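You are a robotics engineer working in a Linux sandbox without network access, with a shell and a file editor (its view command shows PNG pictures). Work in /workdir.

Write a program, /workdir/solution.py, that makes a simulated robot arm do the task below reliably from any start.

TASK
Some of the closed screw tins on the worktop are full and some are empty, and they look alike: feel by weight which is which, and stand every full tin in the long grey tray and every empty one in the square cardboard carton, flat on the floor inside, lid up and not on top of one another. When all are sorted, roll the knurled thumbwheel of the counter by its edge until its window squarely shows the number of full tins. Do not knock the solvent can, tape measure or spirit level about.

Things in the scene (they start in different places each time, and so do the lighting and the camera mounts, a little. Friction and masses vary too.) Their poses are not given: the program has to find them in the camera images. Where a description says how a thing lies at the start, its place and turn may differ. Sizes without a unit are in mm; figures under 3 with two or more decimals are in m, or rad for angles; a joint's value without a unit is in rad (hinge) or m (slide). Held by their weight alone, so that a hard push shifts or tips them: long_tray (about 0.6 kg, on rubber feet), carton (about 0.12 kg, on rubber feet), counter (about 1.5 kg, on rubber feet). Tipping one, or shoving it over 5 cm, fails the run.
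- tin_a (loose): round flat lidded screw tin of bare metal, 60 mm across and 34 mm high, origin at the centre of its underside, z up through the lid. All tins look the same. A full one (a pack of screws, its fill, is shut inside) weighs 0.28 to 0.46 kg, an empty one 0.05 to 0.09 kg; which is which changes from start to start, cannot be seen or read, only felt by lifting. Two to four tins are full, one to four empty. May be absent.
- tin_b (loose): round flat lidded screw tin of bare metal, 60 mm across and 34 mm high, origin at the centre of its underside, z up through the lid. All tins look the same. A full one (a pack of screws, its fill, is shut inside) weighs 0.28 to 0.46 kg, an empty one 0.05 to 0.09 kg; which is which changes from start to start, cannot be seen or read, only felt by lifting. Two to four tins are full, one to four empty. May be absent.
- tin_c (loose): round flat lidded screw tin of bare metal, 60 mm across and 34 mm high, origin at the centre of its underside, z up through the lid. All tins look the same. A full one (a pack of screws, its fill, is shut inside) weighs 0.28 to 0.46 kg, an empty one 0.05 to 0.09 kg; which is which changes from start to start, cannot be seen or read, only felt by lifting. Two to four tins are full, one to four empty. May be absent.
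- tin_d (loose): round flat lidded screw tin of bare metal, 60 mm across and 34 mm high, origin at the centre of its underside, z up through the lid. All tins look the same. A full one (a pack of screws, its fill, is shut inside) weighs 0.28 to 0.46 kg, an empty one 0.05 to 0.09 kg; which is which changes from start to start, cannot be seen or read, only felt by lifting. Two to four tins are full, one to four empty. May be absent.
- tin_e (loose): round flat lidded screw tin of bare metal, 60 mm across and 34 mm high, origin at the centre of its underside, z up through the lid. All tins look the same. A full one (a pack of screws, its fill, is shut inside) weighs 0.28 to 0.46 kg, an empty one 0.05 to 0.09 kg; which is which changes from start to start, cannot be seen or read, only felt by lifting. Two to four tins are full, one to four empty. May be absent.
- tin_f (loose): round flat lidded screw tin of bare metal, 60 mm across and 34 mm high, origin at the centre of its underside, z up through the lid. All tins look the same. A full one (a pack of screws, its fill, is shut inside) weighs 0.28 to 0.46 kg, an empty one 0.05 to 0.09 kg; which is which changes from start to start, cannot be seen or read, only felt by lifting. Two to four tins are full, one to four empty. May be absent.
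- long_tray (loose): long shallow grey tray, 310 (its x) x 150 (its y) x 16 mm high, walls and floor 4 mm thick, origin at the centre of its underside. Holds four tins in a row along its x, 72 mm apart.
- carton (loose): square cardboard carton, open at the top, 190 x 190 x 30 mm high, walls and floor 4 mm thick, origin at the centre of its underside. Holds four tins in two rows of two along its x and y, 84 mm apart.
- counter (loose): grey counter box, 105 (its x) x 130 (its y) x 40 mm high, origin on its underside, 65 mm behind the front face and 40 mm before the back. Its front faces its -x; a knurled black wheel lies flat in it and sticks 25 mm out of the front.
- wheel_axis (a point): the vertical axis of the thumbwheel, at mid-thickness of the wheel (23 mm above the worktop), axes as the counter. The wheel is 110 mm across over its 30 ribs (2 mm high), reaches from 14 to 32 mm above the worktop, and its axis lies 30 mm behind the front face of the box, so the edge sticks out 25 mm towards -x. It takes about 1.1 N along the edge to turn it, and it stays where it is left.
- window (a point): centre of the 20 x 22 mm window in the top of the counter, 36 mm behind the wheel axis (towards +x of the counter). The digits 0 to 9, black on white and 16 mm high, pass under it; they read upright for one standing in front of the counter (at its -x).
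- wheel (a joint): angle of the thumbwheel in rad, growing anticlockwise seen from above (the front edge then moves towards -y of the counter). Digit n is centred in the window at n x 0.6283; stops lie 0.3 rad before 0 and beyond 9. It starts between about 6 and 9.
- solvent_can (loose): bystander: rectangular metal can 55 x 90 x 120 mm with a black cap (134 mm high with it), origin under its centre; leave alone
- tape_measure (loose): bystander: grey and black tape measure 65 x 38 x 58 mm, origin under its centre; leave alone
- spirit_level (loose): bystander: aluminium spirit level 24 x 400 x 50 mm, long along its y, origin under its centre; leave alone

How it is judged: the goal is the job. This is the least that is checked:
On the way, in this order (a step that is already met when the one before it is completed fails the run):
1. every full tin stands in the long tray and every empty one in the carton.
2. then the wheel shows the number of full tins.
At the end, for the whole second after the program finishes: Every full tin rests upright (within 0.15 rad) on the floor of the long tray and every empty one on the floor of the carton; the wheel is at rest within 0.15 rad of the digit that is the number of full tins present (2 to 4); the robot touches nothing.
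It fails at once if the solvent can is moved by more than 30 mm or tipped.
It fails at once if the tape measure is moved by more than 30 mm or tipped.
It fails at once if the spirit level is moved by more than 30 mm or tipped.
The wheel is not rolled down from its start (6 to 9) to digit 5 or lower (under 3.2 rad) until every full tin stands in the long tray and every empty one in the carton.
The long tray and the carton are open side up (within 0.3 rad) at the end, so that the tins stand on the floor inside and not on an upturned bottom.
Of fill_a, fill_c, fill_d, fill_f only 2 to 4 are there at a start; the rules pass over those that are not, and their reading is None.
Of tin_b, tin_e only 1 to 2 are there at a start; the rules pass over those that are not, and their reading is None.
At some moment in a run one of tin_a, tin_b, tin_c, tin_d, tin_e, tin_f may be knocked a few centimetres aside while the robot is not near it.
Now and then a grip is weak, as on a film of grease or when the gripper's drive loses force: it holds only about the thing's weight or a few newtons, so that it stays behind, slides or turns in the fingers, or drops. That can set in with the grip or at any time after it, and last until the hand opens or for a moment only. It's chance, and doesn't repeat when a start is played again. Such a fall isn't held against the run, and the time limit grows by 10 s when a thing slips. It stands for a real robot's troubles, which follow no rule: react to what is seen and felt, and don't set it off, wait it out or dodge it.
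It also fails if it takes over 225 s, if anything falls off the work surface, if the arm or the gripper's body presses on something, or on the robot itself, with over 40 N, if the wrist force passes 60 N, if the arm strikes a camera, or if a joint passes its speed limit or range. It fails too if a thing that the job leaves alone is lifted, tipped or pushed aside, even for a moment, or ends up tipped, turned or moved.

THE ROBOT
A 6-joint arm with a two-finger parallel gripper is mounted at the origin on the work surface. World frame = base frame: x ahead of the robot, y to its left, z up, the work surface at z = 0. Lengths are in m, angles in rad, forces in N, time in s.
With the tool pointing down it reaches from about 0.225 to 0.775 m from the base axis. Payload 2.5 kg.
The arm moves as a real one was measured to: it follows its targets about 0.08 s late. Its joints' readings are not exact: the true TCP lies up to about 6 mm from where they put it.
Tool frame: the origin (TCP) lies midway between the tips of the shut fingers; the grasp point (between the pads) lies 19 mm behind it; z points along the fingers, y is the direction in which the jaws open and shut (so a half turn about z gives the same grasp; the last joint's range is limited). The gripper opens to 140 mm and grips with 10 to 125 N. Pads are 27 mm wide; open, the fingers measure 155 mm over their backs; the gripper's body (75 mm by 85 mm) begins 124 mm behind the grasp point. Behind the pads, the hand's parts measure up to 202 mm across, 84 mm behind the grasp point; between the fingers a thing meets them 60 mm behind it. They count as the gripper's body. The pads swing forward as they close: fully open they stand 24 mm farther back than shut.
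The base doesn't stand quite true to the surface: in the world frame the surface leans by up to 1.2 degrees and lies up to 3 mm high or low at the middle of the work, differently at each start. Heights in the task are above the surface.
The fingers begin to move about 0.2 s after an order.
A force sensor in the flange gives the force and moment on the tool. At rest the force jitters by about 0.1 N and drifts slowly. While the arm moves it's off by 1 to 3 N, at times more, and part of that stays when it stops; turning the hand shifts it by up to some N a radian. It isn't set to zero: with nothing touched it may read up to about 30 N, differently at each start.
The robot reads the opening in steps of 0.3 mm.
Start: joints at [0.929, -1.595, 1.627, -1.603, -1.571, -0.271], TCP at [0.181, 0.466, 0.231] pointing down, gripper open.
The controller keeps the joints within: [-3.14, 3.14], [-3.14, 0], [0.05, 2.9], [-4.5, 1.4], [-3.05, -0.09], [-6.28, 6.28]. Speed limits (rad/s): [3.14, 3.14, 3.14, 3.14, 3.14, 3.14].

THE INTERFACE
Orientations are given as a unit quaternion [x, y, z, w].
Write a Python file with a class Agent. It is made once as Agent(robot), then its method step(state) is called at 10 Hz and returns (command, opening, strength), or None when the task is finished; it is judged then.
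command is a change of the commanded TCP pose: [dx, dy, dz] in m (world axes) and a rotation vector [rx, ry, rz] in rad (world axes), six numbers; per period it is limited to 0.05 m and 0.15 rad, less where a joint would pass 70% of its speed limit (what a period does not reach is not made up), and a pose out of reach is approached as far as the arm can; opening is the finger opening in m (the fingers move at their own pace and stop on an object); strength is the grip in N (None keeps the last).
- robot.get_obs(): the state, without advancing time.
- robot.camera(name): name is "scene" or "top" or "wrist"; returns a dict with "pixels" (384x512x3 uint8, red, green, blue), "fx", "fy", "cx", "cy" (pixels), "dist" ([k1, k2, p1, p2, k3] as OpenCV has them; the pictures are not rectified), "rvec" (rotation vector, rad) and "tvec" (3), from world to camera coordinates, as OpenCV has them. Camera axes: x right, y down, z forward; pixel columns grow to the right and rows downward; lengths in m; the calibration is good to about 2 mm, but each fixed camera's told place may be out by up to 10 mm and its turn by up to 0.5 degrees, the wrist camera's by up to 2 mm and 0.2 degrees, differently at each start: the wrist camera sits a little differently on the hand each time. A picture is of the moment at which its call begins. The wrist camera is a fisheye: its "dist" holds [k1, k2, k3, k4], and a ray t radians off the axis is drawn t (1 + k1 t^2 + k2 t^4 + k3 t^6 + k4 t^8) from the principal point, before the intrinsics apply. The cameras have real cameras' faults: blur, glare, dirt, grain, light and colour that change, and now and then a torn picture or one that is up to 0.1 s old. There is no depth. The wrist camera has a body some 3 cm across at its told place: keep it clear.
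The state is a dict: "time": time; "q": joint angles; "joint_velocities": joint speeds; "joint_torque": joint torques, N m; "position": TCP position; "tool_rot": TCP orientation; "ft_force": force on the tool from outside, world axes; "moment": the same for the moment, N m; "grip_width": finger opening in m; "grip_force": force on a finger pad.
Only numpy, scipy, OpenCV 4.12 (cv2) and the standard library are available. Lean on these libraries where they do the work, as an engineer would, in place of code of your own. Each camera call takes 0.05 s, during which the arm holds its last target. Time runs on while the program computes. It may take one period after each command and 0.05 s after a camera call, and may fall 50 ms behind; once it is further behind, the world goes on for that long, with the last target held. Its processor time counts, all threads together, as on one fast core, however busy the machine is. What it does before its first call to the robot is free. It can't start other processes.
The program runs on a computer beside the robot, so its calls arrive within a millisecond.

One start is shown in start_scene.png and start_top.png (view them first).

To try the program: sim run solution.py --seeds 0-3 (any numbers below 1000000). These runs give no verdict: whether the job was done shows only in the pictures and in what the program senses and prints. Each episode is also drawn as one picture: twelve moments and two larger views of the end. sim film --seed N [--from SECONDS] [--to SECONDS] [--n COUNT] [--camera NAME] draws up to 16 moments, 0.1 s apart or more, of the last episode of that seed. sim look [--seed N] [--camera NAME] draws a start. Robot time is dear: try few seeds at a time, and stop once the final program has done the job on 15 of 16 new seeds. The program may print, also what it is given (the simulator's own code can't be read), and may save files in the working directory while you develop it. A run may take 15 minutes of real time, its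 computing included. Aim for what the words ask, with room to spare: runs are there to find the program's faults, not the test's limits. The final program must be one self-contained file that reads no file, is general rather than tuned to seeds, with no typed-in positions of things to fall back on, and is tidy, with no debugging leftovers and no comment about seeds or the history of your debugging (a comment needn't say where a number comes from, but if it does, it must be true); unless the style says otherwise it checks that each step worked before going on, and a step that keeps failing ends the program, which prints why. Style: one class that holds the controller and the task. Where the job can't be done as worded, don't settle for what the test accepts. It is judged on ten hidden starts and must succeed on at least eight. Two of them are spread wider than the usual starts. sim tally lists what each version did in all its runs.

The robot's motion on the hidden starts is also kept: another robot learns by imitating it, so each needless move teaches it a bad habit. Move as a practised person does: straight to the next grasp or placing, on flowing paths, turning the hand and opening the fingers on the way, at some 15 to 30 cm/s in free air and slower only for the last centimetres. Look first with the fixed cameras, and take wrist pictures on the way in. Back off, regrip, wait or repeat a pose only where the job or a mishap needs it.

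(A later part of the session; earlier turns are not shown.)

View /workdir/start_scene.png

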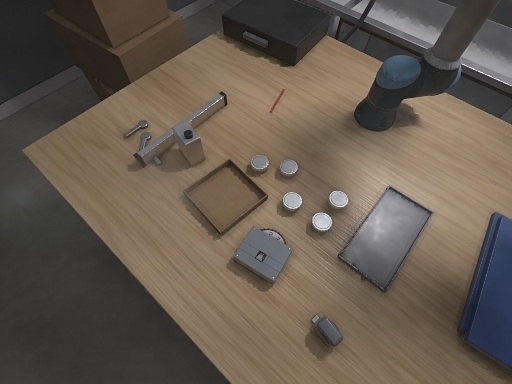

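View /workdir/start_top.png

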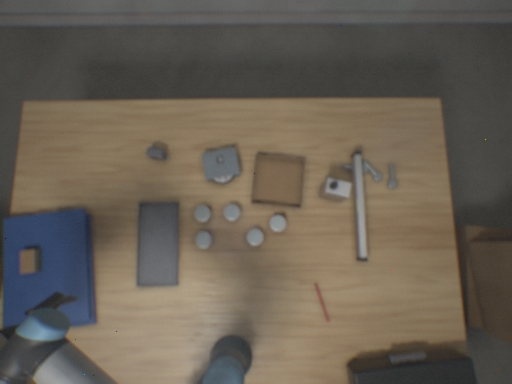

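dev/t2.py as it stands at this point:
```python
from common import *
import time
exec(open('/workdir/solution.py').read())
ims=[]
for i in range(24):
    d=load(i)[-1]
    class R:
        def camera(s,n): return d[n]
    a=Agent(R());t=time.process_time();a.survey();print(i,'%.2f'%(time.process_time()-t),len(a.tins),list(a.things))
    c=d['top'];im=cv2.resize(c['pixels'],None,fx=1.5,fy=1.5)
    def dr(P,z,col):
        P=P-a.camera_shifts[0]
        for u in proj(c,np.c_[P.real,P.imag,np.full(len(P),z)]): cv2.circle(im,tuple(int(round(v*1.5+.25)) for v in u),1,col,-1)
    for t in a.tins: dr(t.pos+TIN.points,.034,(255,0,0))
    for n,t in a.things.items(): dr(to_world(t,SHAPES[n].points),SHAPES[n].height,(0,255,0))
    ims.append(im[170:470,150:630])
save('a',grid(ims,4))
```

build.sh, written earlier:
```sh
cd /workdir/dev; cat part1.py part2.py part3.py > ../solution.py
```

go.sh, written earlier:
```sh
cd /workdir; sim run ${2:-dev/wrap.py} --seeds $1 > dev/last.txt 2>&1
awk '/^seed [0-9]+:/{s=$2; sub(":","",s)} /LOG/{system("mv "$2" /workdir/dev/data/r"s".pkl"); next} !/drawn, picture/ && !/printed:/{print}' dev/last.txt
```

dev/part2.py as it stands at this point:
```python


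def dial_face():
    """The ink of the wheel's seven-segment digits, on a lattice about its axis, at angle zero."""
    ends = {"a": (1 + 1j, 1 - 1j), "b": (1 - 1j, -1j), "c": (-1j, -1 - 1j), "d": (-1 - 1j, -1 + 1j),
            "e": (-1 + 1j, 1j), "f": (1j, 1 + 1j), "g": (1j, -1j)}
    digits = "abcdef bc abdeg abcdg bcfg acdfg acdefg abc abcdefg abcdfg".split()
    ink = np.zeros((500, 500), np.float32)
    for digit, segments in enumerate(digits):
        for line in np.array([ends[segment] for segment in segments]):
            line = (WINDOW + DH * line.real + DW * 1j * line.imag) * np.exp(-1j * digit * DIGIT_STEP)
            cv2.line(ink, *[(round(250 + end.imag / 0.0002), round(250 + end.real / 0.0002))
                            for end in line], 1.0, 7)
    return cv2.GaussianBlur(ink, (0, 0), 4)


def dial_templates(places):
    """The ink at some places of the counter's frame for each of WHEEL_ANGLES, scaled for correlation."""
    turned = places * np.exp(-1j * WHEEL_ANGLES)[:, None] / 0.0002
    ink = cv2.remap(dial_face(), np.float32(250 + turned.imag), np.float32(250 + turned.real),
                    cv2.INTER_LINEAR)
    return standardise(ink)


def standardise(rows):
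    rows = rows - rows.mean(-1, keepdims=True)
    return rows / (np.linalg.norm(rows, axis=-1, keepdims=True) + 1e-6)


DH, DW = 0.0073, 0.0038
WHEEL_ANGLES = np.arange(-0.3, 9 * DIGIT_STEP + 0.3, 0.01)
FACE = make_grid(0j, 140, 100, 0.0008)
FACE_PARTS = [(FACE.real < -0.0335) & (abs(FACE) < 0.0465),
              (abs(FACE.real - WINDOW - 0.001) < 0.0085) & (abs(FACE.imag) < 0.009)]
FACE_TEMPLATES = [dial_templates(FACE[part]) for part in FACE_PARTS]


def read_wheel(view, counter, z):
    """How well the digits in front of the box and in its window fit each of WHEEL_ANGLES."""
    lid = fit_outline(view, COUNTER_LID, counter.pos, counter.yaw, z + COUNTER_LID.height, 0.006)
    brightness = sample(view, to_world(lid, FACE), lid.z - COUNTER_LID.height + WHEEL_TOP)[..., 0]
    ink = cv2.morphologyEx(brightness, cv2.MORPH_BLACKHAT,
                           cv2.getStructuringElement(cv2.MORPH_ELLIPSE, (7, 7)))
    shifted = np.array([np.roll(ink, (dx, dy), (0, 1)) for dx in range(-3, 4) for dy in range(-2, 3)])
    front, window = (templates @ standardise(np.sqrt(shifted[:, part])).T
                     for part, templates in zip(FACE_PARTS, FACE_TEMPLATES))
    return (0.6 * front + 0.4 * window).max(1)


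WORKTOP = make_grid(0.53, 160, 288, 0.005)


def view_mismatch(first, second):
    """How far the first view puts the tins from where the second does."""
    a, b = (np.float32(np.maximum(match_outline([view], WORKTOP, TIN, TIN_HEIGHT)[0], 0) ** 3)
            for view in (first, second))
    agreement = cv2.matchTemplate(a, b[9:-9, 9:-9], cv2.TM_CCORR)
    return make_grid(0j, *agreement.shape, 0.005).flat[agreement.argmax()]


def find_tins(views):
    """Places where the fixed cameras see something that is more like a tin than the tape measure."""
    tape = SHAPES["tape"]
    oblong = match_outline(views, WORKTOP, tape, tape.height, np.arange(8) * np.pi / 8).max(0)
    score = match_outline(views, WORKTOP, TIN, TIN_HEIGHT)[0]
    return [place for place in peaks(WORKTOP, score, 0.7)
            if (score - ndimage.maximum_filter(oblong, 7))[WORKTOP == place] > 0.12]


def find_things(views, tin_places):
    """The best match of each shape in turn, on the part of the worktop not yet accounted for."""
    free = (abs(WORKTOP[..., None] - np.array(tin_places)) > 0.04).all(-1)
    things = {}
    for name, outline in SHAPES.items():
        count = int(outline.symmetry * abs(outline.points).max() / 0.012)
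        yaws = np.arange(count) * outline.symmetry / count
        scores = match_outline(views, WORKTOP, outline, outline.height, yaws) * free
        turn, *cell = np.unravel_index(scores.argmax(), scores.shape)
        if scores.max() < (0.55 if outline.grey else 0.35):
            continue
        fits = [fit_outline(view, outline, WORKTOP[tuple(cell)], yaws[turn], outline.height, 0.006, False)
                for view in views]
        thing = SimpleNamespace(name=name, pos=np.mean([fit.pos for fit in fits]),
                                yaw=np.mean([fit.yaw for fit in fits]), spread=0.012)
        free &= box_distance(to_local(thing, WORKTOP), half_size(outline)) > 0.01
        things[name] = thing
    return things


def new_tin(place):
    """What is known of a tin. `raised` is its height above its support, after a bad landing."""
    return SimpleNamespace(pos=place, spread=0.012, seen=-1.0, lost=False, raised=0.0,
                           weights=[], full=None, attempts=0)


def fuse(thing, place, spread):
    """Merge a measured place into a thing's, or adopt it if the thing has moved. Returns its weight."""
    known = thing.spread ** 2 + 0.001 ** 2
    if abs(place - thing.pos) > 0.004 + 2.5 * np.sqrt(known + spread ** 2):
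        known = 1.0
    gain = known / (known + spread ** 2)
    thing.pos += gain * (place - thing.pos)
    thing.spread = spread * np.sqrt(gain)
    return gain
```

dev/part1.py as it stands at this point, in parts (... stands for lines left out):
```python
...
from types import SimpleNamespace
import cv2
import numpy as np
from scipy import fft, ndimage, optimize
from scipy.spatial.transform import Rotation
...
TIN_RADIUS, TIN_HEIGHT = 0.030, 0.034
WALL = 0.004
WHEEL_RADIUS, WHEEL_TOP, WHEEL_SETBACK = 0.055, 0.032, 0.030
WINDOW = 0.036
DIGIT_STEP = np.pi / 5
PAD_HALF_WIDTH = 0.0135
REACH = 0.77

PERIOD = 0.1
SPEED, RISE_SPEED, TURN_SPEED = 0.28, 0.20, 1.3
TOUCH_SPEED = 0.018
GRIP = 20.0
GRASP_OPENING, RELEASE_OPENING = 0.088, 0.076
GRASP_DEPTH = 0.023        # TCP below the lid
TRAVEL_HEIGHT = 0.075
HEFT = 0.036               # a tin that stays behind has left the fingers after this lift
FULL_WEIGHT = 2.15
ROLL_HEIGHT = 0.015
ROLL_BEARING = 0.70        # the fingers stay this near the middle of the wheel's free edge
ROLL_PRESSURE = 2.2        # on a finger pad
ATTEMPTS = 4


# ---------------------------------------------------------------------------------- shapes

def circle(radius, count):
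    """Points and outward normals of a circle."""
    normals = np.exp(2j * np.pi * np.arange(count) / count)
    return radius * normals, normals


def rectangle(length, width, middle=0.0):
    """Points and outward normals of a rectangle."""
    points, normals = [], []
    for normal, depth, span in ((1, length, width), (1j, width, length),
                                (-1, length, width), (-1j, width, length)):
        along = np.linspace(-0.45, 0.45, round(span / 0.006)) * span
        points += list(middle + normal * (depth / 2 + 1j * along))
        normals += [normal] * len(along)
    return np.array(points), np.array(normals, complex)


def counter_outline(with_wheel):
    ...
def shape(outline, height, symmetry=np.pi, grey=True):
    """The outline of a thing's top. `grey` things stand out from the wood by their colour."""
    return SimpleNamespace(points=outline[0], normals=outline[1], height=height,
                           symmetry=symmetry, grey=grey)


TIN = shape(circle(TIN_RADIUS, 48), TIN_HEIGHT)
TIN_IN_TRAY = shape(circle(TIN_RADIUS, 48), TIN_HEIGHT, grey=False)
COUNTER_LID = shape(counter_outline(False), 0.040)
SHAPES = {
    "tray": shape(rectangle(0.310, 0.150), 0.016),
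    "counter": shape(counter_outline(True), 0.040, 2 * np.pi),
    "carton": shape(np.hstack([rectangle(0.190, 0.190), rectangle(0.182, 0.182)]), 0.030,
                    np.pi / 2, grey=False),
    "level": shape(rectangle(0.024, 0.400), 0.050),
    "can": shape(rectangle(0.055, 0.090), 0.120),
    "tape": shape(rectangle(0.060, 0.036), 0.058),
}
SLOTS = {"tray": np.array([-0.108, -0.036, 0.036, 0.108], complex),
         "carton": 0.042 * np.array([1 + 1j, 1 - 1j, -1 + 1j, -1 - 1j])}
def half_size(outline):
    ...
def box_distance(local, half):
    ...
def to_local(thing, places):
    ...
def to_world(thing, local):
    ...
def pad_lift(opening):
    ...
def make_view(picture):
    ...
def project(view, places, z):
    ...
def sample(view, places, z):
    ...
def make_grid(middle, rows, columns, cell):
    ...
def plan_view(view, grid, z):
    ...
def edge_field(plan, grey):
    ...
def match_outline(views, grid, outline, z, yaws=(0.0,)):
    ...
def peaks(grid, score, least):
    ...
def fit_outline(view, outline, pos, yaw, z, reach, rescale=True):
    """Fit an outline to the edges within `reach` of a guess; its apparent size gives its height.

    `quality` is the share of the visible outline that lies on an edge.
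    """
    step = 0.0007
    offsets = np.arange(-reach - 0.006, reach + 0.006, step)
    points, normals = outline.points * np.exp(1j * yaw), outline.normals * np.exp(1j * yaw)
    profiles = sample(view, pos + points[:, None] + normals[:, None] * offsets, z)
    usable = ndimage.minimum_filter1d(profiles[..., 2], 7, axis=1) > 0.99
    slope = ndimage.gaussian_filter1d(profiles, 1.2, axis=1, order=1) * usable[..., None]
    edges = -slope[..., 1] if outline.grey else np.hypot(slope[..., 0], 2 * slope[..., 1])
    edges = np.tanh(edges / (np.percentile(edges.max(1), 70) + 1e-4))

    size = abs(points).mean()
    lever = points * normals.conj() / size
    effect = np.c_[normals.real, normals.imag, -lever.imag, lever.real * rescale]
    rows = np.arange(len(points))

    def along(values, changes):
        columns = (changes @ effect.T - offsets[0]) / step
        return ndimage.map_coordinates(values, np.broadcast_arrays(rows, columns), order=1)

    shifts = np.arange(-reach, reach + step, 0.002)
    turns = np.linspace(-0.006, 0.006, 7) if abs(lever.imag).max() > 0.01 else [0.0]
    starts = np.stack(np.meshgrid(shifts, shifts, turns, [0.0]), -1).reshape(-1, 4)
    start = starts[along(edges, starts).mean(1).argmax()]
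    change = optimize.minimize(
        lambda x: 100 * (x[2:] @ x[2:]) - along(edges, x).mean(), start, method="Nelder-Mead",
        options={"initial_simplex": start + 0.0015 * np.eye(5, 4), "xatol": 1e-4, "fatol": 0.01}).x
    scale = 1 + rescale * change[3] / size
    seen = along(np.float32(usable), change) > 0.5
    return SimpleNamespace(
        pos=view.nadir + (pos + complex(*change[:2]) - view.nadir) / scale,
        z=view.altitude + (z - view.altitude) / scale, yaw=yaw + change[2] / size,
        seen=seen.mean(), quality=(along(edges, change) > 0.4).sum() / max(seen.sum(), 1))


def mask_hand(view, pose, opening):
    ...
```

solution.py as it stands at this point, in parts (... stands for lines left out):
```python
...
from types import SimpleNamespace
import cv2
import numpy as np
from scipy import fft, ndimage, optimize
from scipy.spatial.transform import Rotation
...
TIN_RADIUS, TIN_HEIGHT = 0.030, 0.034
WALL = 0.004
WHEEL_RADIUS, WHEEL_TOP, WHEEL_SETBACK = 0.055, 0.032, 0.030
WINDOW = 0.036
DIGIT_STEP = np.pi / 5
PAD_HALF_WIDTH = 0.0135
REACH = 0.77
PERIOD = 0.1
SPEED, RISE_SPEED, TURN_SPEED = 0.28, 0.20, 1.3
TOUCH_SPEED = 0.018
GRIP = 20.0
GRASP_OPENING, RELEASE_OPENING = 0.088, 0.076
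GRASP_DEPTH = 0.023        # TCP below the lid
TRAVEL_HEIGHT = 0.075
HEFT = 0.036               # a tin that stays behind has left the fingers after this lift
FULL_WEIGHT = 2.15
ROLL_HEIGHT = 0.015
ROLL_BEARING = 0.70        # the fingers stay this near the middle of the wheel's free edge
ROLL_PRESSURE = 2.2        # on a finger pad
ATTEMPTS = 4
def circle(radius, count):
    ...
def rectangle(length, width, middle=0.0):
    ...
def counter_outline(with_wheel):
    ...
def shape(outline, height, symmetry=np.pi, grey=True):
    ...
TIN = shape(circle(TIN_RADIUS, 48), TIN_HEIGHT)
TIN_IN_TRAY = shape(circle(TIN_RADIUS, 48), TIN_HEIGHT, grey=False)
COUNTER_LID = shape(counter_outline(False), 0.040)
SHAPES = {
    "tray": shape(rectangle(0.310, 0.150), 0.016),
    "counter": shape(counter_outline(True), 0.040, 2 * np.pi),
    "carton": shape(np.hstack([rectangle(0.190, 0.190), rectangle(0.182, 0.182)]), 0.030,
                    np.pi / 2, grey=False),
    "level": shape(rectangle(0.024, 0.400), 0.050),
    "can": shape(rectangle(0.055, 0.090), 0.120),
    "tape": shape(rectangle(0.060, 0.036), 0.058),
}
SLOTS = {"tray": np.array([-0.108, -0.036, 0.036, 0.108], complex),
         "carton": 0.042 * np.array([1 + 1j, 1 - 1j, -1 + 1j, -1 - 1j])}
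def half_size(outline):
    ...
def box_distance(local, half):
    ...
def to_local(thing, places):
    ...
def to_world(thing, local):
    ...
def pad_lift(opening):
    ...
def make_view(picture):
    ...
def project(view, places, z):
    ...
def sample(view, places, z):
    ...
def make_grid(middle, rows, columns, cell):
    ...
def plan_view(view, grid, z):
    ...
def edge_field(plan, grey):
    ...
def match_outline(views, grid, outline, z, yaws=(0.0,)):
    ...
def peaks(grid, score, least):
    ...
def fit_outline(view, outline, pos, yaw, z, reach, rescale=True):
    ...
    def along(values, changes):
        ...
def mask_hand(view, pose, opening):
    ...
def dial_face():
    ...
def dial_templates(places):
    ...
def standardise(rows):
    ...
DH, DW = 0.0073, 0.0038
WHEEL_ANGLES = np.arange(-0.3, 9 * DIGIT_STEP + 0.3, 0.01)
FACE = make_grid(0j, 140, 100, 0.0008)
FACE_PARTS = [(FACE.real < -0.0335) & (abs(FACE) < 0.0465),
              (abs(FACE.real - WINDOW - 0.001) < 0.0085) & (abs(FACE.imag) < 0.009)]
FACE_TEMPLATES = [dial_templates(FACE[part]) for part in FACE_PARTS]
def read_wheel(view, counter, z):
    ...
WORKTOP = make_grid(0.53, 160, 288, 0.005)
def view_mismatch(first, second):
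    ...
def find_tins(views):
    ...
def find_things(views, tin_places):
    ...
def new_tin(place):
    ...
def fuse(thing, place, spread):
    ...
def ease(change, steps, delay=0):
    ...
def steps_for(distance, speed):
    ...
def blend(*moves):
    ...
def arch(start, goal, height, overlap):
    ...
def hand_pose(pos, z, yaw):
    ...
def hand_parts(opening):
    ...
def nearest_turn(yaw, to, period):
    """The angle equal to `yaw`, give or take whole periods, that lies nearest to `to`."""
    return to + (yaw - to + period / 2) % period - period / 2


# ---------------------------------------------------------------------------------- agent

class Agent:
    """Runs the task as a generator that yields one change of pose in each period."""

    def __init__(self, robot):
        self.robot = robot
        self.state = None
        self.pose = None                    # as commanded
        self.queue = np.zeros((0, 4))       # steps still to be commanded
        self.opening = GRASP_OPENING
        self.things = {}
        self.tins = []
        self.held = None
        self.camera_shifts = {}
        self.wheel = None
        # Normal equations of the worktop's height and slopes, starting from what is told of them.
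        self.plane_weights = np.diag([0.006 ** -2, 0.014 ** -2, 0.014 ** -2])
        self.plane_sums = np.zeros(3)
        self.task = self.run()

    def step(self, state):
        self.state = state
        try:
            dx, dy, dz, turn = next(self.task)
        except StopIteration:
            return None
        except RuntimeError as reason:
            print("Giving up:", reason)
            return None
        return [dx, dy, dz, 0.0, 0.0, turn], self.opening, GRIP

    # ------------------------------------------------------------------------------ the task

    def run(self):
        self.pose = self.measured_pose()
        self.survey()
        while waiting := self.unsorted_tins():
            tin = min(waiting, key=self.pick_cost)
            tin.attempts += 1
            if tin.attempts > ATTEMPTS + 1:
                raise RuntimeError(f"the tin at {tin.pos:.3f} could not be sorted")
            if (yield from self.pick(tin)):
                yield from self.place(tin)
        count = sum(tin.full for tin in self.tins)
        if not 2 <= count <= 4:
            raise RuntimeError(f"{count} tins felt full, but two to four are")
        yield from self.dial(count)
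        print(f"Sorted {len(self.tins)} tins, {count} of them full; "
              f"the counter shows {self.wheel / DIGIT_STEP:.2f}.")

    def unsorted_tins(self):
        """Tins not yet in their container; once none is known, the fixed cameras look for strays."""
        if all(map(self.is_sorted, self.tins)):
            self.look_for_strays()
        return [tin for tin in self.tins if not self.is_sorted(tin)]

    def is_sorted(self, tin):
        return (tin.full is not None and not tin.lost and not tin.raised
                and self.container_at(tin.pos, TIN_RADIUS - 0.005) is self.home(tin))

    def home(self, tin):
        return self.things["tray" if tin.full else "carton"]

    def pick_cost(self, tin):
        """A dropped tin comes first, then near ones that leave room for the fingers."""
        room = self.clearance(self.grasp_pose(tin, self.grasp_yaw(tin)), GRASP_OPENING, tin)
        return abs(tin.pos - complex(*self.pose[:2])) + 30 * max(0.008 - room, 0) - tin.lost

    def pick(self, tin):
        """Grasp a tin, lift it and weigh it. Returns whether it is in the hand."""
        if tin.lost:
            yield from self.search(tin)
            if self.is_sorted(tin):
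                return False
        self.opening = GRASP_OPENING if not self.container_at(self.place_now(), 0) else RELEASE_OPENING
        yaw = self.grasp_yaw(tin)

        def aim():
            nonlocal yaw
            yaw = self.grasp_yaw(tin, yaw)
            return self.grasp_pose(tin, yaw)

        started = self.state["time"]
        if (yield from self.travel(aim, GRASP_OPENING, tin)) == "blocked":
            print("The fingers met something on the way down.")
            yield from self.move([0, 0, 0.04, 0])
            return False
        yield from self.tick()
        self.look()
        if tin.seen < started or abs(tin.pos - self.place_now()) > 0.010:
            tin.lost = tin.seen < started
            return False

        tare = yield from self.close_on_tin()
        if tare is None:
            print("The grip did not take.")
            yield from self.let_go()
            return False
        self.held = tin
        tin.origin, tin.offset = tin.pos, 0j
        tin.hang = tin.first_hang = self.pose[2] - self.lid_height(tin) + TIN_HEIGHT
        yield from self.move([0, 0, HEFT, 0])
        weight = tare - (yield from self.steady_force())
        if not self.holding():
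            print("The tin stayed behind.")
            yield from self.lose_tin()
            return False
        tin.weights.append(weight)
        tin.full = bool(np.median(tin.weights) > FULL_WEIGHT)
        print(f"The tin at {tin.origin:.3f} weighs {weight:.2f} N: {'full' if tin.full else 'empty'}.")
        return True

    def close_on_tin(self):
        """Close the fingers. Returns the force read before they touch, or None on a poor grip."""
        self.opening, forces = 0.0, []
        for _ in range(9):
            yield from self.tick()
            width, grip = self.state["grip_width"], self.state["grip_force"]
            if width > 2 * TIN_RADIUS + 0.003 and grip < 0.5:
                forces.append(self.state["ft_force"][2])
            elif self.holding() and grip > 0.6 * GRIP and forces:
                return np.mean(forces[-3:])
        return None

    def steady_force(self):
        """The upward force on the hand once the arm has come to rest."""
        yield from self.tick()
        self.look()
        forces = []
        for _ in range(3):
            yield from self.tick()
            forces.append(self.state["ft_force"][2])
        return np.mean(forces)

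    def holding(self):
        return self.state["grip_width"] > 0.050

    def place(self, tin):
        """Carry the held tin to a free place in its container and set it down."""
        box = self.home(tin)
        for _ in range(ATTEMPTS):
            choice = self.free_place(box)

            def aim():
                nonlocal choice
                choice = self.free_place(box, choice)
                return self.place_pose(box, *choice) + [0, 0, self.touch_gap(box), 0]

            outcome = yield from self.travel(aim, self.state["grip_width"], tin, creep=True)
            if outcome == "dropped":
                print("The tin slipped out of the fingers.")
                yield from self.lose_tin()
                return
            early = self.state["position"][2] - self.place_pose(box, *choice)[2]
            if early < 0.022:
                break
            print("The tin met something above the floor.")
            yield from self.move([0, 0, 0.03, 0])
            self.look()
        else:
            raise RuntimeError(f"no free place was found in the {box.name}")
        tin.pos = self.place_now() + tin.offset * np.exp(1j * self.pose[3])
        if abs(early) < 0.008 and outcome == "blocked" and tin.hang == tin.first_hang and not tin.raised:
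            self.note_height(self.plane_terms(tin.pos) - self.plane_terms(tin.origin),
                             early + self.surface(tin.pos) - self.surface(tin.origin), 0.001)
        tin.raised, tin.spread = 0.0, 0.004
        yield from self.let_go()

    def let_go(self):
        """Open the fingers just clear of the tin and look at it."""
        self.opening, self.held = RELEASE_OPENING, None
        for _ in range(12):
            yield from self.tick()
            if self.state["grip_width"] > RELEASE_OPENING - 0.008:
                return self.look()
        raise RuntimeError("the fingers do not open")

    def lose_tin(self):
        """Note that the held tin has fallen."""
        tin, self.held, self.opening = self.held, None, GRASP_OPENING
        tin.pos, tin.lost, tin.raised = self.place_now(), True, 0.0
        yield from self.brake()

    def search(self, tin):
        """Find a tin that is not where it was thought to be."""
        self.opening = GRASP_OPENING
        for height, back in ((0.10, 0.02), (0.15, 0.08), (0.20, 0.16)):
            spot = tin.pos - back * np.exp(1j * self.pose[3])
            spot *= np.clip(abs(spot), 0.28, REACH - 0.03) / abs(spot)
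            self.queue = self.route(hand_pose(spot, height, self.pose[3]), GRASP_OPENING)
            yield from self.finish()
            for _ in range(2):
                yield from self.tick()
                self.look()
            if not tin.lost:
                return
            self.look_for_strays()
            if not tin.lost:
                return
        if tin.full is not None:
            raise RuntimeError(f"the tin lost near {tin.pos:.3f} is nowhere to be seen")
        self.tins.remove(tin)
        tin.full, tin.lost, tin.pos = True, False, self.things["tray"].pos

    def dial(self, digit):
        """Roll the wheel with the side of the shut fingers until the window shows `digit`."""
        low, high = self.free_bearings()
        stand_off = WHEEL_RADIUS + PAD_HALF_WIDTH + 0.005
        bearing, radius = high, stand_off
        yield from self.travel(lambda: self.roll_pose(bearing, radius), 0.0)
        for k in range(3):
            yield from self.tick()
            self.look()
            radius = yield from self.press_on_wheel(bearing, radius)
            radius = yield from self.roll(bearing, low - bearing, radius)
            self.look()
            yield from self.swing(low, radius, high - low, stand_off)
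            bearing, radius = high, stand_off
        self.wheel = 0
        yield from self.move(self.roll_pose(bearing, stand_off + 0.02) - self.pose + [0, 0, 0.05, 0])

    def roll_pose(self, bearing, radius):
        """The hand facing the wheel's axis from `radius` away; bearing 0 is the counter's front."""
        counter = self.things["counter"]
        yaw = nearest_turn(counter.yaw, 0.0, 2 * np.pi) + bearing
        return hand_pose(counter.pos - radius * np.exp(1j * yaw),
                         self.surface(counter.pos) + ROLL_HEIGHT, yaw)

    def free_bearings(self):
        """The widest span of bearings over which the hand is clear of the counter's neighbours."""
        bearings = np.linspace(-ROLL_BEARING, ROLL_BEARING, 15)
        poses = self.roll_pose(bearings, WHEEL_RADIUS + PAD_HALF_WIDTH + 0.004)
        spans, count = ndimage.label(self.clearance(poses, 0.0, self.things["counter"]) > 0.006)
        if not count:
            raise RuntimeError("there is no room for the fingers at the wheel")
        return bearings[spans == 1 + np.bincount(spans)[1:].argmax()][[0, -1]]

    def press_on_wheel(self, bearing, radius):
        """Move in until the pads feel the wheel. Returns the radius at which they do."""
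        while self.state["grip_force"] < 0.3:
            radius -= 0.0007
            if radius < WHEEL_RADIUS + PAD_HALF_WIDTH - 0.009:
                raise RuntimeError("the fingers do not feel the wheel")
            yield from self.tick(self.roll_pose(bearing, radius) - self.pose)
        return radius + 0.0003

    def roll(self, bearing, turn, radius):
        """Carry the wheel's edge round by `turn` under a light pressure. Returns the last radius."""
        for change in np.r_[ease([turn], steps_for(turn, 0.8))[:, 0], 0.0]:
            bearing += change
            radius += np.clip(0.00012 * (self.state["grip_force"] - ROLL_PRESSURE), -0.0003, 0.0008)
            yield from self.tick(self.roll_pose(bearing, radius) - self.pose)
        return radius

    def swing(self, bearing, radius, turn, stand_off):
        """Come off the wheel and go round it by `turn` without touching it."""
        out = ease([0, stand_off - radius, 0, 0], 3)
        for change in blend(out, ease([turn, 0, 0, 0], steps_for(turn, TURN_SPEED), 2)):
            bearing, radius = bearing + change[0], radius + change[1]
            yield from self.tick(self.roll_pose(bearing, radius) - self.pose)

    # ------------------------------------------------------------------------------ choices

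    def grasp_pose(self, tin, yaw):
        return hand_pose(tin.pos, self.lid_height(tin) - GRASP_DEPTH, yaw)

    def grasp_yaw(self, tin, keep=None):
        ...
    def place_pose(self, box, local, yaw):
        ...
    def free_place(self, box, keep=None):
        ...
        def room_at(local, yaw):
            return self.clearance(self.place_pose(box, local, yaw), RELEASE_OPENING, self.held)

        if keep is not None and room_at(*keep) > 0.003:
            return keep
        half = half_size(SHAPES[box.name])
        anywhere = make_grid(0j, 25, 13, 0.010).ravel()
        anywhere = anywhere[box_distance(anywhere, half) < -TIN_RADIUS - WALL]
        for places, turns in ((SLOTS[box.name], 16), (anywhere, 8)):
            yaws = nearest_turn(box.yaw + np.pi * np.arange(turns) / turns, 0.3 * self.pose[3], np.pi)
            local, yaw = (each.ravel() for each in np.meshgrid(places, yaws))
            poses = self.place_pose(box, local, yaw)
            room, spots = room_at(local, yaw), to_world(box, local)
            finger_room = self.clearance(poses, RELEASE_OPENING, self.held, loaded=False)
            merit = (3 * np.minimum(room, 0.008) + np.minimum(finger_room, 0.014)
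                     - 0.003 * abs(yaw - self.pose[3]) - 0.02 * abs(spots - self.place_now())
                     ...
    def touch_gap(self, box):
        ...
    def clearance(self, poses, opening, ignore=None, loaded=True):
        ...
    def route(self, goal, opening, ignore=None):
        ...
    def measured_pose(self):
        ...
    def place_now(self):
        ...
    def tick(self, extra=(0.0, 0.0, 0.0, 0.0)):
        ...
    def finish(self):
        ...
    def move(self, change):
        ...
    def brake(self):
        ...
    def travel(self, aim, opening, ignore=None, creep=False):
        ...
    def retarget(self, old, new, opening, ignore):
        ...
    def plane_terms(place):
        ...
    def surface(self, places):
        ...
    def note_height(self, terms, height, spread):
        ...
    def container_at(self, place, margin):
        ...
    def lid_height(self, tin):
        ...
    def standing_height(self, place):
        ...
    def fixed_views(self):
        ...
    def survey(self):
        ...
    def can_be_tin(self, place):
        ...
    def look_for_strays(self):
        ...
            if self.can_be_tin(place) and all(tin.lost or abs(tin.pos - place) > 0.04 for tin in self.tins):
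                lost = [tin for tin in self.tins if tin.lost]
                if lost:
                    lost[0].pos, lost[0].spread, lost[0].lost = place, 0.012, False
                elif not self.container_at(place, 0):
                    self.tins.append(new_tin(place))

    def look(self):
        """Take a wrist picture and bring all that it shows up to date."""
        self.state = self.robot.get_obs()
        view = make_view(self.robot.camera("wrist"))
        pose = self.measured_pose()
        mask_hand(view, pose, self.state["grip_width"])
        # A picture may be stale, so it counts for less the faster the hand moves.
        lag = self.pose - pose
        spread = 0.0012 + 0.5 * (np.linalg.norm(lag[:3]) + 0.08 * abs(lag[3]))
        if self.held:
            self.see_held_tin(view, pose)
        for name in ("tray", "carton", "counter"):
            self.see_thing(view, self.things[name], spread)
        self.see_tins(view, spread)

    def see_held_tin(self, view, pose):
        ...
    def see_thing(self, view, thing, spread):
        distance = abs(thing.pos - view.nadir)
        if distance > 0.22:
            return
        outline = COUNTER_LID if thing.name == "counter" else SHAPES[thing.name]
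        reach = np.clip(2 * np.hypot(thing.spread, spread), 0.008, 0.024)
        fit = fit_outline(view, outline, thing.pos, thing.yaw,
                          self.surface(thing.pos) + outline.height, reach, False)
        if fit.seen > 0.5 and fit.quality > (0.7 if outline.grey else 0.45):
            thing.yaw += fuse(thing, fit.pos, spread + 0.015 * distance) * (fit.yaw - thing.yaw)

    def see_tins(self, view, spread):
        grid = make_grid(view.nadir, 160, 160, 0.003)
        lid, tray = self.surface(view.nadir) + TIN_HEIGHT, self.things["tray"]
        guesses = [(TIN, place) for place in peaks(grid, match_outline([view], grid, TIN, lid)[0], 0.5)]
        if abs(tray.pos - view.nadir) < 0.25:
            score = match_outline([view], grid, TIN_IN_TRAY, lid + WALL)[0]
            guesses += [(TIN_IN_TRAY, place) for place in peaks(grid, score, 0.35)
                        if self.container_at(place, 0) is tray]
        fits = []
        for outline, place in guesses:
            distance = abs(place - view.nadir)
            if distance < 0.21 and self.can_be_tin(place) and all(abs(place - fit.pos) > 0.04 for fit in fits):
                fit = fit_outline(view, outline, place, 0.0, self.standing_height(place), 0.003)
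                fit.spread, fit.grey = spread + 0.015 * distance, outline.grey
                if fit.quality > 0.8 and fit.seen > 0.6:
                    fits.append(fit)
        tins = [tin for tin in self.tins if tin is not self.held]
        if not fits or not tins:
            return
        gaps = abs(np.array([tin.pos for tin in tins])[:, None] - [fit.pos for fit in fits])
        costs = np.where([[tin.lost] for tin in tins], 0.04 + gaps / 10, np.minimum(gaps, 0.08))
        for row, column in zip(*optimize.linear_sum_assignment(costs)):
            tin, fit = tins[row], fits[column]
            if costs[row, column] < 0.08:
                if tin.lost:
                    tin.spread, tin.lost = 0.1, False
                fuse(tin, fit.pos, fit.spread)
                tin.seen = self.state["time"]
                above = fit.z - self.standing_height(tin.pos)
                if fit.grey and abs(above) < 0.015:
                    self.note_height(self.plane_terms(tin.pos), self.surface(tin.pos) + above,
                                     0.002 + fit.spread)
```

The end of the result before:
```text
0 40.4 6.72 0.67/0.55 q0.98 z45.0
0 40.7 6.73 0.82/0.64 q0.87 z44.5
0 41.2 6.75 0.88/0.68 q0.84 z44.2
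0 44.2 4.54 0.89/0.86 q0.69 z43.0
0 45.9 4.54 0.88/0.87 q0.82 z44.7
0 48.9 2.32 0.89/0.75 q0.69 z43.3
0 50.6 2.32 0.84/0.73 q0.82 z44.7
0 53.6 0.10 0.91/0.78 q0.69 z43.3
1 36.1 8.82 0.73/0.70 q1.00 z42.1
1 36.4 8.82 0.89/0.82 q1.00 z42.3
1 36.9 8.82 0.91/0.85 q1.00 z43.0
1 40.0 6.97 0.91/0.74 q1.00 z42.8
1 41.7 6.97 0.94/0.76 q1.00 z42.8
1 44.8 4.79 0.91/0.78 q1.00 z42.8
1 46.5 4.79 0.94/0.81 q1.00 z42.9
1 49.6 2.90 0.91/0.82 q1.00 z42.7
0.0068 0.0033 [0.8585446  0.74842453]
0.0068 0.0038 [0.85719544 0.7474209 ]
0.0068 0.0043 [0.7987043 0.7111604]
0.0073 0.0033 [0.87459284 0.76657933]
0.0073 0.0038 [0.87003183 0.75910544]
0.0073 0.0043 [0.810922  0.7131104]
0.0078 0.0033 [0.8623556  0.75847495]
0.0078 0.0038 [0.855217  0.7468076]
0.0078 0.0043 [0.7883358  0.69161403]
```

```bash
cd /workdir/dev; cat > ed.py <<'E'
def sub(f,a,b):
    s=open(f).read(); assert s.count(a)==1,(f,s.count(a),a); open(f,'w').write(s.replace(a,b))
def between(f,a,b,new):
    s=open(f).read(); i=s.index(a); j=s.index(b,i) if b else len(s); open(f,'w').write(s[:i]+new+s[j:])
E
python3 - <<'E'
from ed import *
sub('part2.py',"DH * line.real + DW * 1j * line.imag","0.0073 * line.real + 0.0035j * line.imag")
sub('part2.py',"DH, DW = 0.0073, 0.0038\n","")
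sub('part1.py',"TOUCH_SPEED = 0.018","TOUCH_SPEED = 0.014")
sub('part1.py',"FULL_WEIGHT = 2.15","FULL_WEIGHT = 2.3          # the sensor reads about 0.5 N heavy after a lift")
sub('part1.py','''    shifts = np.arange(-reach, reach + step, 0.002)
''','''    shifts = np.arange(-reach, reach + step, 0.002)
''')
sub('part1.py','''    rows = np.arange(len(points))

    def along(values, changes):
        columns = (changes @ effect.T - offsets[0]) / step
        return ndimage.map_coordinates(values, np.broadcast_arrays(rows, columns), order=1)
''','''
    def along(values, changes, every=1):
        columns = (changes @ effect[::every].T - offsets[0]) / step
        rows = np.broadcast_to(np.arange(0, len(points), every), columns.shape)
        return ndimage.map_coordinates(values, [rows, columns], order=1)
''')
sub('part1.py',"start = starts[along(edges, starts).mean(1).argmax()]","start = starts[along(edges, starts, len(points) // 40).mean(1).argmax()]")
sub('part1.py',"np.linspace(-0.006, 0.006, 7)","np.linspace(-0.005, 0.005, 5)")
sub('part1.py',"np.linspace(-0.45, 0.45, round(span / 0.006))","np.linspace(-0.45, 0.45, round(span / spacing))")
sub('part1.py',"def rectangle(length, width, middle=0.0):","def rectangle(length, width, middle=0.0, spacing=0.006):")
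sub('part1.py',"shape(rectangle(0.310, 0.150), 0.016)","shape(rectangle(0.310, 0.150, spacing=0.01), 0.016)")
sub('part1.py','''shape(np.hstack([rectangle(0.190, 0.190), rectangle(0.182, 0.182)]), 0.030,
                    np.pi / 2, grey=False),''','''shape(np.hstack([rectangle(side, side, spacing=0.011) for side in (0.190, 0.182)]),
                    0.030, np.pi / 2, grey=False),''')

between('part3.py','    def is_sorted(','    def home(','''    def is_sorted(self, tin):
        return (tin.full is not None and not tin.lost and not tin.raised
                and self.container_at(tin.pos, TIN_RADIUS - 0.005) is self.home(tin))

''')
between('part3.py','    def pick(self','    def steady_force(','''    def pick(self, tin):
        """Grasp a tin, lift it and weigh it. Returns whether it is in the hand."""
        if tin.lost:
            yield from self.search(tin)
            if tin not in self.tins or self.is_sorted(tin):
                return False
        if not (yield from self.reach_for(tin)):
            return False
        for _ in range(2):
            tare = yield from self.close_on_tin()
            if tare is not None:
                break
            print("The grip did not take.")
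            yield from self.let_go()
        else:
            return False
        self.held = tin
        tin.origin, tin.offset = tin.pos, 0j
        tin.hang = tin.first_hang = self.pose[2] - self.lid_height(tin) + TIN_HEIGHT
        yield from self.move([0, 0, HEFT, 0])
        weight = tare - (yield from self.steady_force())
        if not self.holding():
            print("The tin stayed behind.")
            yield from self.lose_tin()
            return False
        return (yield from self.judge(tin, weight))

    def reach_for(self, tin):
        """Bring the open fingers round a tin. Returns whether it is seen between them."""
        yaw, started = self.grasp_yaw(tin), self.state["time"]

        def aim():
            nonlocal yaw
            yaw = self.grasp_yaw(tin, yaw)
            return self.grasp_pose(tin, yaw)

        if (yield from self.travel(aim, GRASP_OPENING, tin)) == "blocked":
            print("The fingers met something on the way down.")
            yield from self.move([0, 0, 0.04, 0])
            return False
        yield from self.tick()
        self.look()
        tin.lost = tin.seen < started
        return not tin.lost and abs(tin.pos - self.place_now()) < 0.010

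    def judge(self, tin, weight):
        """Decide on a lifted tin, or put it back if its weight is in doubt. Returns whether it is held."""
        tin.weights.append(weight)
        excess = np.mean(tin.weights) - FULL_WEIGHT
        if abs(excess) < 0.4 and len(tin.weights) < 2:
            print(f"The tin at {tin.origin:.3f} weighs {weight:.2f} N: weighing it again.")
            yield from self.move([0, 0, tin.hang - tin.first_hang - HEFT, 0])
            yield from self.let_go()
            return False
        tin.full = bool(excess > 0)
        print(f"The tin at {tin.origin:.3f} weighs {weight:.2f} N: {'full' if tin.full else 'empty'}.")
        return True

    def close_on_tin(self):
        """Close the fingers. Returns the force read before they move, or None on a poor grip."""
        self.opening, wide, forces = 0.0, self.state["grip_width"], []
        for _ in range(8):
            yield from self.tick()
            if self.state["grip_width"] > wide - 0.002 or not forces:
                forces.append(self.state["ft_force"][2])
            elif self.holding() and self.state["grip_force"] > 0.6 * GRIP:
                return np.mean(forces)
        return None

''')
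between('part3.py','''            if not tin.lost:
                return
            self.look_for''','    def roll_pose(','''            if tin.lost:
                self.look_for_strays()
            if not tin.lost:
                return
        if tin.seen >= 0:
            raise RuntimeError(f"the tin lost near {tin.pos:.3f} is nowhere to be seen")
        print(f"There is no tin at {tin.pos:.3f} after all.")
        self.tins.remove(tin)

    def dial(self, digit):
        """Roll the wheel with the side of the shut fingers until the window shows `digit`."""
        low, high = self.free_bearings()
        self.bearing, self.radius = high, WHEEL_RADIUS + PAD_HALF_WIDTH + STAND_OFF
        yield from self.travel(lambda: self.roll_pose(self.bearing, self.radius), 0.0)
        touching, first_touch = False, None
        for _ in range(16):
            yield from self.tick()
            rest = digit * DIGIT_STEP - self.look_at_wheel()
            if abs(rest) < (0.03 if touching else 0.06):
                if not touching:
                    return (yield from self.move(self.roll_pose(self.bearing, self.radius + 0.015)
                                                 - self.pose + [0, 0, 0.04, 0]))
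                yield from self.swing(self.bearing, self.radius + STAND_OFF)
                touching = False
                continue
            room = np.clip(self.bearing + rest, low, high) - self.bearing
            if abs(room) < min(abs(rest) - 0.02, (high - low) / 2):
                end = low if rest < 0 else high
                start = np.clip(end - 1.15 * rest - 0.1 * np.sign(rest), low, high)
                yield from self.swing(start, (first_touch or self.radius) + 0.0015)
                touching = False
            if not touching:
                yield from self.press_on_wheel()
                touching, first_touch = True, first_touch or self.radius
            yield from self.roll(np.clip(self.bearing + rest, low, high) - self.bearing)
        raise RuntimeError(f"the wheel stays at {self.wheel / DIGIT_STEP:.2f} instead of {digit}")

''')
between('part3.py','    def press_on_wheel(','    # ------------------------------------------------------------------------------ choices','''    def orbit(self, turn, outward):
        """Move round the wheel and away from it for one period."""
        self.bearing, self.radius = self.bearing + turn, self.radius + outward
        yield from self.tick(self.roll_pose(self.bearing, self.radius) - self.pose)

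    def press_on_wheel(self):
        """Move in until the pads feel the wheel."""
        while self.state["grip_force"] < 0.3:
            if self.radius < WHEEL_RADIUS + PAD_HALF_WIDTH - 0.009:
                raise RuntimeError("the fingers do not feel the wheel")
            yield from self.orbit(0.0, -0.0008)

    def roll(self, turn):
        """Carry the wheel's edge round by `turn` under a light pressure."""
        for change in ease([turn], steps_for(turn, 0.8))[:, 0]:
            excess = self.state["grip_force"] - ROLL_PRESSURE
            yield from self.orbit(change, np.clip(0.00016 * excess, -0.0004, 0.0008))
        self.wheel += turn

    def swing(self, bearing, radius):
        """Come off the wheel and go round it, without touching, to a new bearing and radius."""
        turn, clear = bearing - self.bearing, max(self.radius + STAND_OFF, radius + STAND_OFF / 2)
        steps = ease([0, radius - self.radius, 0, 0], 3)
        if turn:
            count = steps_for(turn, TURN_SPEED)
            steps = blend(ease([0, clear - self.radius, 0, 0], 3), ease([turn, 0, 0, 0], count, 2),
                          ease([0, radius - clear, 0, 0], 3, count))
        for change in steps:
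            yield from self.orbit(*change[:2])

''')
sub('part1.py',"ROLL_HEIGHT = 0.015\n","ROLL_HEIGHT, STAND_OFF = 0.015, 0.005\n")
sub('part3.py',"        self.wheel = None\n","        self.wheel = None                   # its angle\n        self.bearing = self.radius = None   # of the hand about the wheel\n")
sub('part3.py',"- 0.003 * abs(yaw - self.pose[3]) - 0.02","- 0.0015 * abs(yaw - self.pose[3]) - 0.03")
sub('part3.py','''    def look(self):
        """Take a wrist picture and bring all that it shows up to date."""
        self.state = self.robot.get_obs()
        view = make_view(self.robot.camera("wrist"))
        pose = self.measured_pose()
        mask_hand(view, pose, self.state["grip_width"])
''','''    def wrist_view(self):
        self.state = self.robot.get_obs()
        view = make_view(self.robot.camera("wrist"))
        mask_hand(view, self.measured_pose(), self.state["grip_width"])
        return view

    def look_at_wheel(self):
        """Read the wheel's angle; between look-alike digits the expected angle decides."""
        counter = self.things["counter"]
        expected = np.clip(WHEEL_ANGLES, 6 * DIGIT_STEP, None) if self.wheel is None else self.wheel
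        doubt = np.clip(0.2 * (abs(WHEEL_ANGLES - expected) - 0.25), 0, 0.04)
        scores = []
        for _ in range(6):
            scores.append(read_wheel(self.wrist_view(), counter, self.surface(counter.pos)) - doubt)
            score = np.mean(scores[-3:], 0)
            angle = WHEEL_ANGLES[score.argmax()]
            lead = score.max() - score[abs(WHEEL_ANGLES - angle) > 0.15].max()
            if score.max() > 0.55 and (lead > 0.04 or len(scores) > 2):
                self.wheel = angle
                return angle
        raise RuntimeError("the digits on the wheel cannot be read")

    def look(self):
        """Take a wrist picture and bring all that it shows up to date."""
        view, pose = self.wrist_view(), self.measured_pose()
''')
sub('part3.py',"fit.quality > (0.7 if outline.grey else 0.45)","fit.quality > (0.6 if outline.grey else 0.45)")
sub('part3.py',"if tin not in self.tins or self.is_sorted(tin):","if tin.lost or self.is_sorted(tin):")
sub('part3.py',"        self.tins.remove(tin)\n","        self.tins = [other for other in self.tins if other is not tin]\n")
E
sh build.sh; sh go.sh 2-7
```

```text
seed 2: ran (2.02 s, 0.62 s of it while the program computed)
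  peaks (forces smoothed over 0.04 s; joint_speed as a share of its limit): {'wrist_N': 0.03, 'joint_speed': 0.0}
    Traceback (most recent call last):
      File "/workdir/dev/wrap.py", line 20, in step
        try: r=super().step(st)
               ~~~~~~~~~~~~^^^^
      File "<string>", line 428, in step
      File "<string>", line 440, in run
      File "<string>", line 909, in survey
      File "<string>", line 323, in find_things
      File "<string>", line 218, in fit_outline
      File "<string>", line 211, in along
    ValueError: slice step cannot be zero
    
seed 3: ran (1.9 s, 0.5 s of it while the program computed)
  peaks (forces smoothed over 0.04 s; joint_speed as a share of its limit): {'wrist_N': 0.03, 'joint_speed': 0.0}
    Traceback (most recent call last):
      File "/workdir/dev/wrap.py", line 20, in step
        try: r=super().step(st)
               ~~~~~~~~~~~~^^^^
      File "<string>", line 428, in step
      File "<string>", line 440, in run
      File "<string>", line 909, in survey
      File "<string>", line 323, in find_things
      File "<string>", line 218, in fit_outline
      File "<string>", line 211, in along
    ValueError: slice step cannot be zero
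    
seed 4: ran (1.86 s, 0.46 s of it while the program computed)
  peaks (forces smoothed over 0.04 s; joint_speed as a share of its limit): {'wrist_N': 0.03, 'joint_speed': 0.0}
    Traceback (most recent call last):
      File "/workdir/dev/wrap.py", line 20, in step
        try: r=super().step(st)
               ~~~~~~~~~~~~^^^^
      File "<string>", line 428, in step
      File "<string>", line 440, in run
      File "<string>", line 909, in survey
      File "<string>", line 323, in find_things
      File "<string>", line 218, in fit_outline
      File "<string>", line 211, in along
    ValueError: slice step cannot be zero
    
seed 5: ran (1.94 s, 0.54 s of it while the program computed)
  peaks (forces smoothed over 0.04 s; joint_speed as a share of its limit): {'wrist_N': 0.03, 'joint_speed': 0.0}
    Traceback (most recent call last):
      File "/workdir/dev/wrap.py", line 20, in step
        try: r=super().step(st)
               ~~~~~~~~~~~~^^^^
      File "<string>", line 428, in step
      File "<string>", line 440, in run
      File "<string>", line 909, in survey
      File "<string>", line 323, in find_things
      File "<string>", line 218, in fit_outline
      File "<string>", line 211, in along
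    ValueError: slice step cannot be zero
    
seed 6: ran (1.66 s, 0.26 s of it while the program computed)
  peaks (forces smoothed over 0.04 s; joint_speed as a share of its limit): {'wrist_N': 0.03, 'joint_speed': 0.0}
    Traceback (most recent call last):
      File "/workdir/dev/wrap.py", line 20, in step
        try: r=super().step(st)
               ~~~~~~~~~~~~^^^^
      File "<string>", line 428, in step
      File "<string>", line 440, in run
      File "<string>", line 909, in survey
      File "<string>", line 323, in find_things
      File "<string>", line 218, in fit_outline
      File "<string>", line 211, in along
    ValueError: slice step cannot be zero
    
seed 7: ran (1.66 s, 0.26 s of it while the program computed)
  peaks (forces smoothed over 0.04 s; joint_speed as a share of its limit): {'wrist_N': 0.02, 'joint_speed': 0.0}
    Traceback (most recent call last):
      File "/workdir/dev/wrap.py", line 20, in step
        try: r=super().step(st)
               ~~~~~~~~~~~~^^^^
      File "<string>", line 428, in step
      File "<string>", line 440, in run
      File "<string>", line 909, in survey
      File "<string>", line 323, in find_things
      File "<string>", line 218, in fit_outline
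      File "<string>", line 211, in along
    ValueError: slice step cannot be zero
    
6 run
```

```bash
cd /workdir/dev; sed -i 's|len(points) // 40)|1 + len(points) // 70)|' part1.py; sh build.sh; python3 t2.py | cut -c1-70 | tail -8 && sh go.sh 2-7
```

```text
16 0.34 6 ['tray', 'counter', 'carton', 'level', 'can', 'tape']
17 0.42 5 ['tray', 'counter', 'carton', 'level', 'can', 'tape']
18 0.44 5 ['tray', 'counter', 'carton', 'level', 'can', 'tape']
19 0.39 5 ['tray', 'counter', 'carton', 'level', 'can', 'tape']
20 0.41 5 ['tray', 'counter', 'carton', 'level', 'can', 'tape']
21 0.55 5 ['tray', 'counter', 'carton', 'level', 'can', 'tape']
22 0.37 6 ['tray', 'counter', 'carton', 'level', 'can', 'tape']
23 0.41 5 ['tray', 'counter', 'carton', 'level', 'can']
seed 2: ran (61.08 s, 0.63 s of it while the program computed)
  peaks (forces smoothed over 0.04 s; joint_speed as a share of its limit): {'wrist_N': 21.8, 'joint_speed': 0.5}
    The tin at 0.514+0.173j weighs 3.84 N: full.
    The tin stayed behind.
    The tin at 0.429+0.078j weighs 4.72 N: full.
    The tin at 0.511+0.055j weighs 1.36 N: empty.
    The tin at 0.507-0.143j weighs 3.66 N: full.
    The tin at 0.476-0.054j weighs 1.31 N: empty.
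    The tin at 0.620+0.009j weighs 4.58 N: full.
    Sorted 6 tins, 4 of them full; the counter shows 4.01.
seed 3: ran (56.93 s, 0.68 s of it while the program computed)
  peaks (forces smoothed over 0.04 s; joint_speed as a share of its limit): {'wrist_N': 17.54, 'joint_speed': 0.46}
    The tin at 0.466+0.171j weighs 4.03 N: full.
    The tin at 0.589+0.183j weighs 5.38 N: full.
    The tin at 0.504+0.038j weighs 2.47 N: weighing it again.
    The tin at 0.504+0.038j weighs 0.86 N: empty.
    The tin at 0.400-0.199j weighs 5.04 N: full.
    The tin at 0.441-0.066j weighs 3.91 N: full.
    The tin at 0.537-0.071j weighs 1.70 N: empty.
    Sorted 6 tins, 4 of them full; the counter shows 3.99.
seed 4: ran (51.58 s, 0.53 s of it while the program computed)
  peaks (forces smoothed over 0.04 s; joint_speed as a share of its limit): {'wrist_N': 16.73, 'joint_speed': 0.45}
    The tin at 0.509+0.210j weighs 4.85 N: full.
    The tin at 0.514+0.108j weighs 4.37 N: full.
    The tin at 0.459+0.027j weighs 1.23 N: empty.
    The tin at 0.541-0.056j weighs 1.22 N: empty.
    The tin at 0.426-0.120j weighs 2.17 N: weighing it again.
    The tin at 0.425-0.122j weighs 1.62 N: empty.
    Sorted 5 tins, 2 of them full; the counter shows 2.04.
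seed 5: ran (53.6 s, 0.35 s of it while the program computed)
  peaks (forces smoothed over 0.04 s; joint_speed as a share of its limit): {'wrist_N': 43.28, 'joint_speed': 0.43}
    The tin at 0.440+0.227j weighs 4.05 N: full.
    The tin at 0.554+0.179j weighs 4.61 N: full.
    The tin at 0.426+0.020j weighs 3.88 N: full.
    The tin at 0.466-0.095j weighs 5.46 N: full.
    The tin at 0.633-0.122j weighs 1.61 N: empty.
    The tin at 0.553-0.203j weighs 1.01 N: empty.
    Sorted 6 tins, 4 of them full; the counter shows 3.99.
seed 6: ran (45.59 s, 0.14 s of it while the program computed)
  peaks (forces smoothed over 0.04 s; joint_speed as a share of its limit): {'wrist_N': 18.04, 'joint_speed': 0.47}
    The tin at 0.491+0.174j weighs 5.31 N: full.
    The tin at 0.464+0.073j weighs 4.83 N: full.
    The tin at 0.582+0.107j weighs 4.90 N: full.
    The tin at 0.475-0.021j weighs 3.83 N: full.
    The tin at 0.542-0.088j weighs 1.80 N: empty.
    Sorted 5 tins, 4 of them full; the counter shows 3.99.
seed 7: ran (54.33 s, 0.18 s of it while the program computed)
  peaks (forces smoothed over 0.04 s; joint_speed as a share of its limit): {'wrist_N': 22.33, 'joint_speed': 0.45}
    The tin at 0.437+0.018j weighs 0.92 N: empty.
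    The tin at 0.534-0.142j weighs 2.16 N: weighing it again.
    The tin at 0.534-0.142j weighs 1.01 N: empty.
    The tin at 0.446-0.093j weighs 2.51 N: weighing it again.
    The tin at 0.445-0.092j weighs 3.98 N: full.
    The tin at 0.518+0.065j weighs 3.57 N: full.
    The tin at 0.582-0.034j weighs 1.30 N: empty.
    Sorted 5 tins, 2 of them full; the counter shows 2.04.
6 run
```

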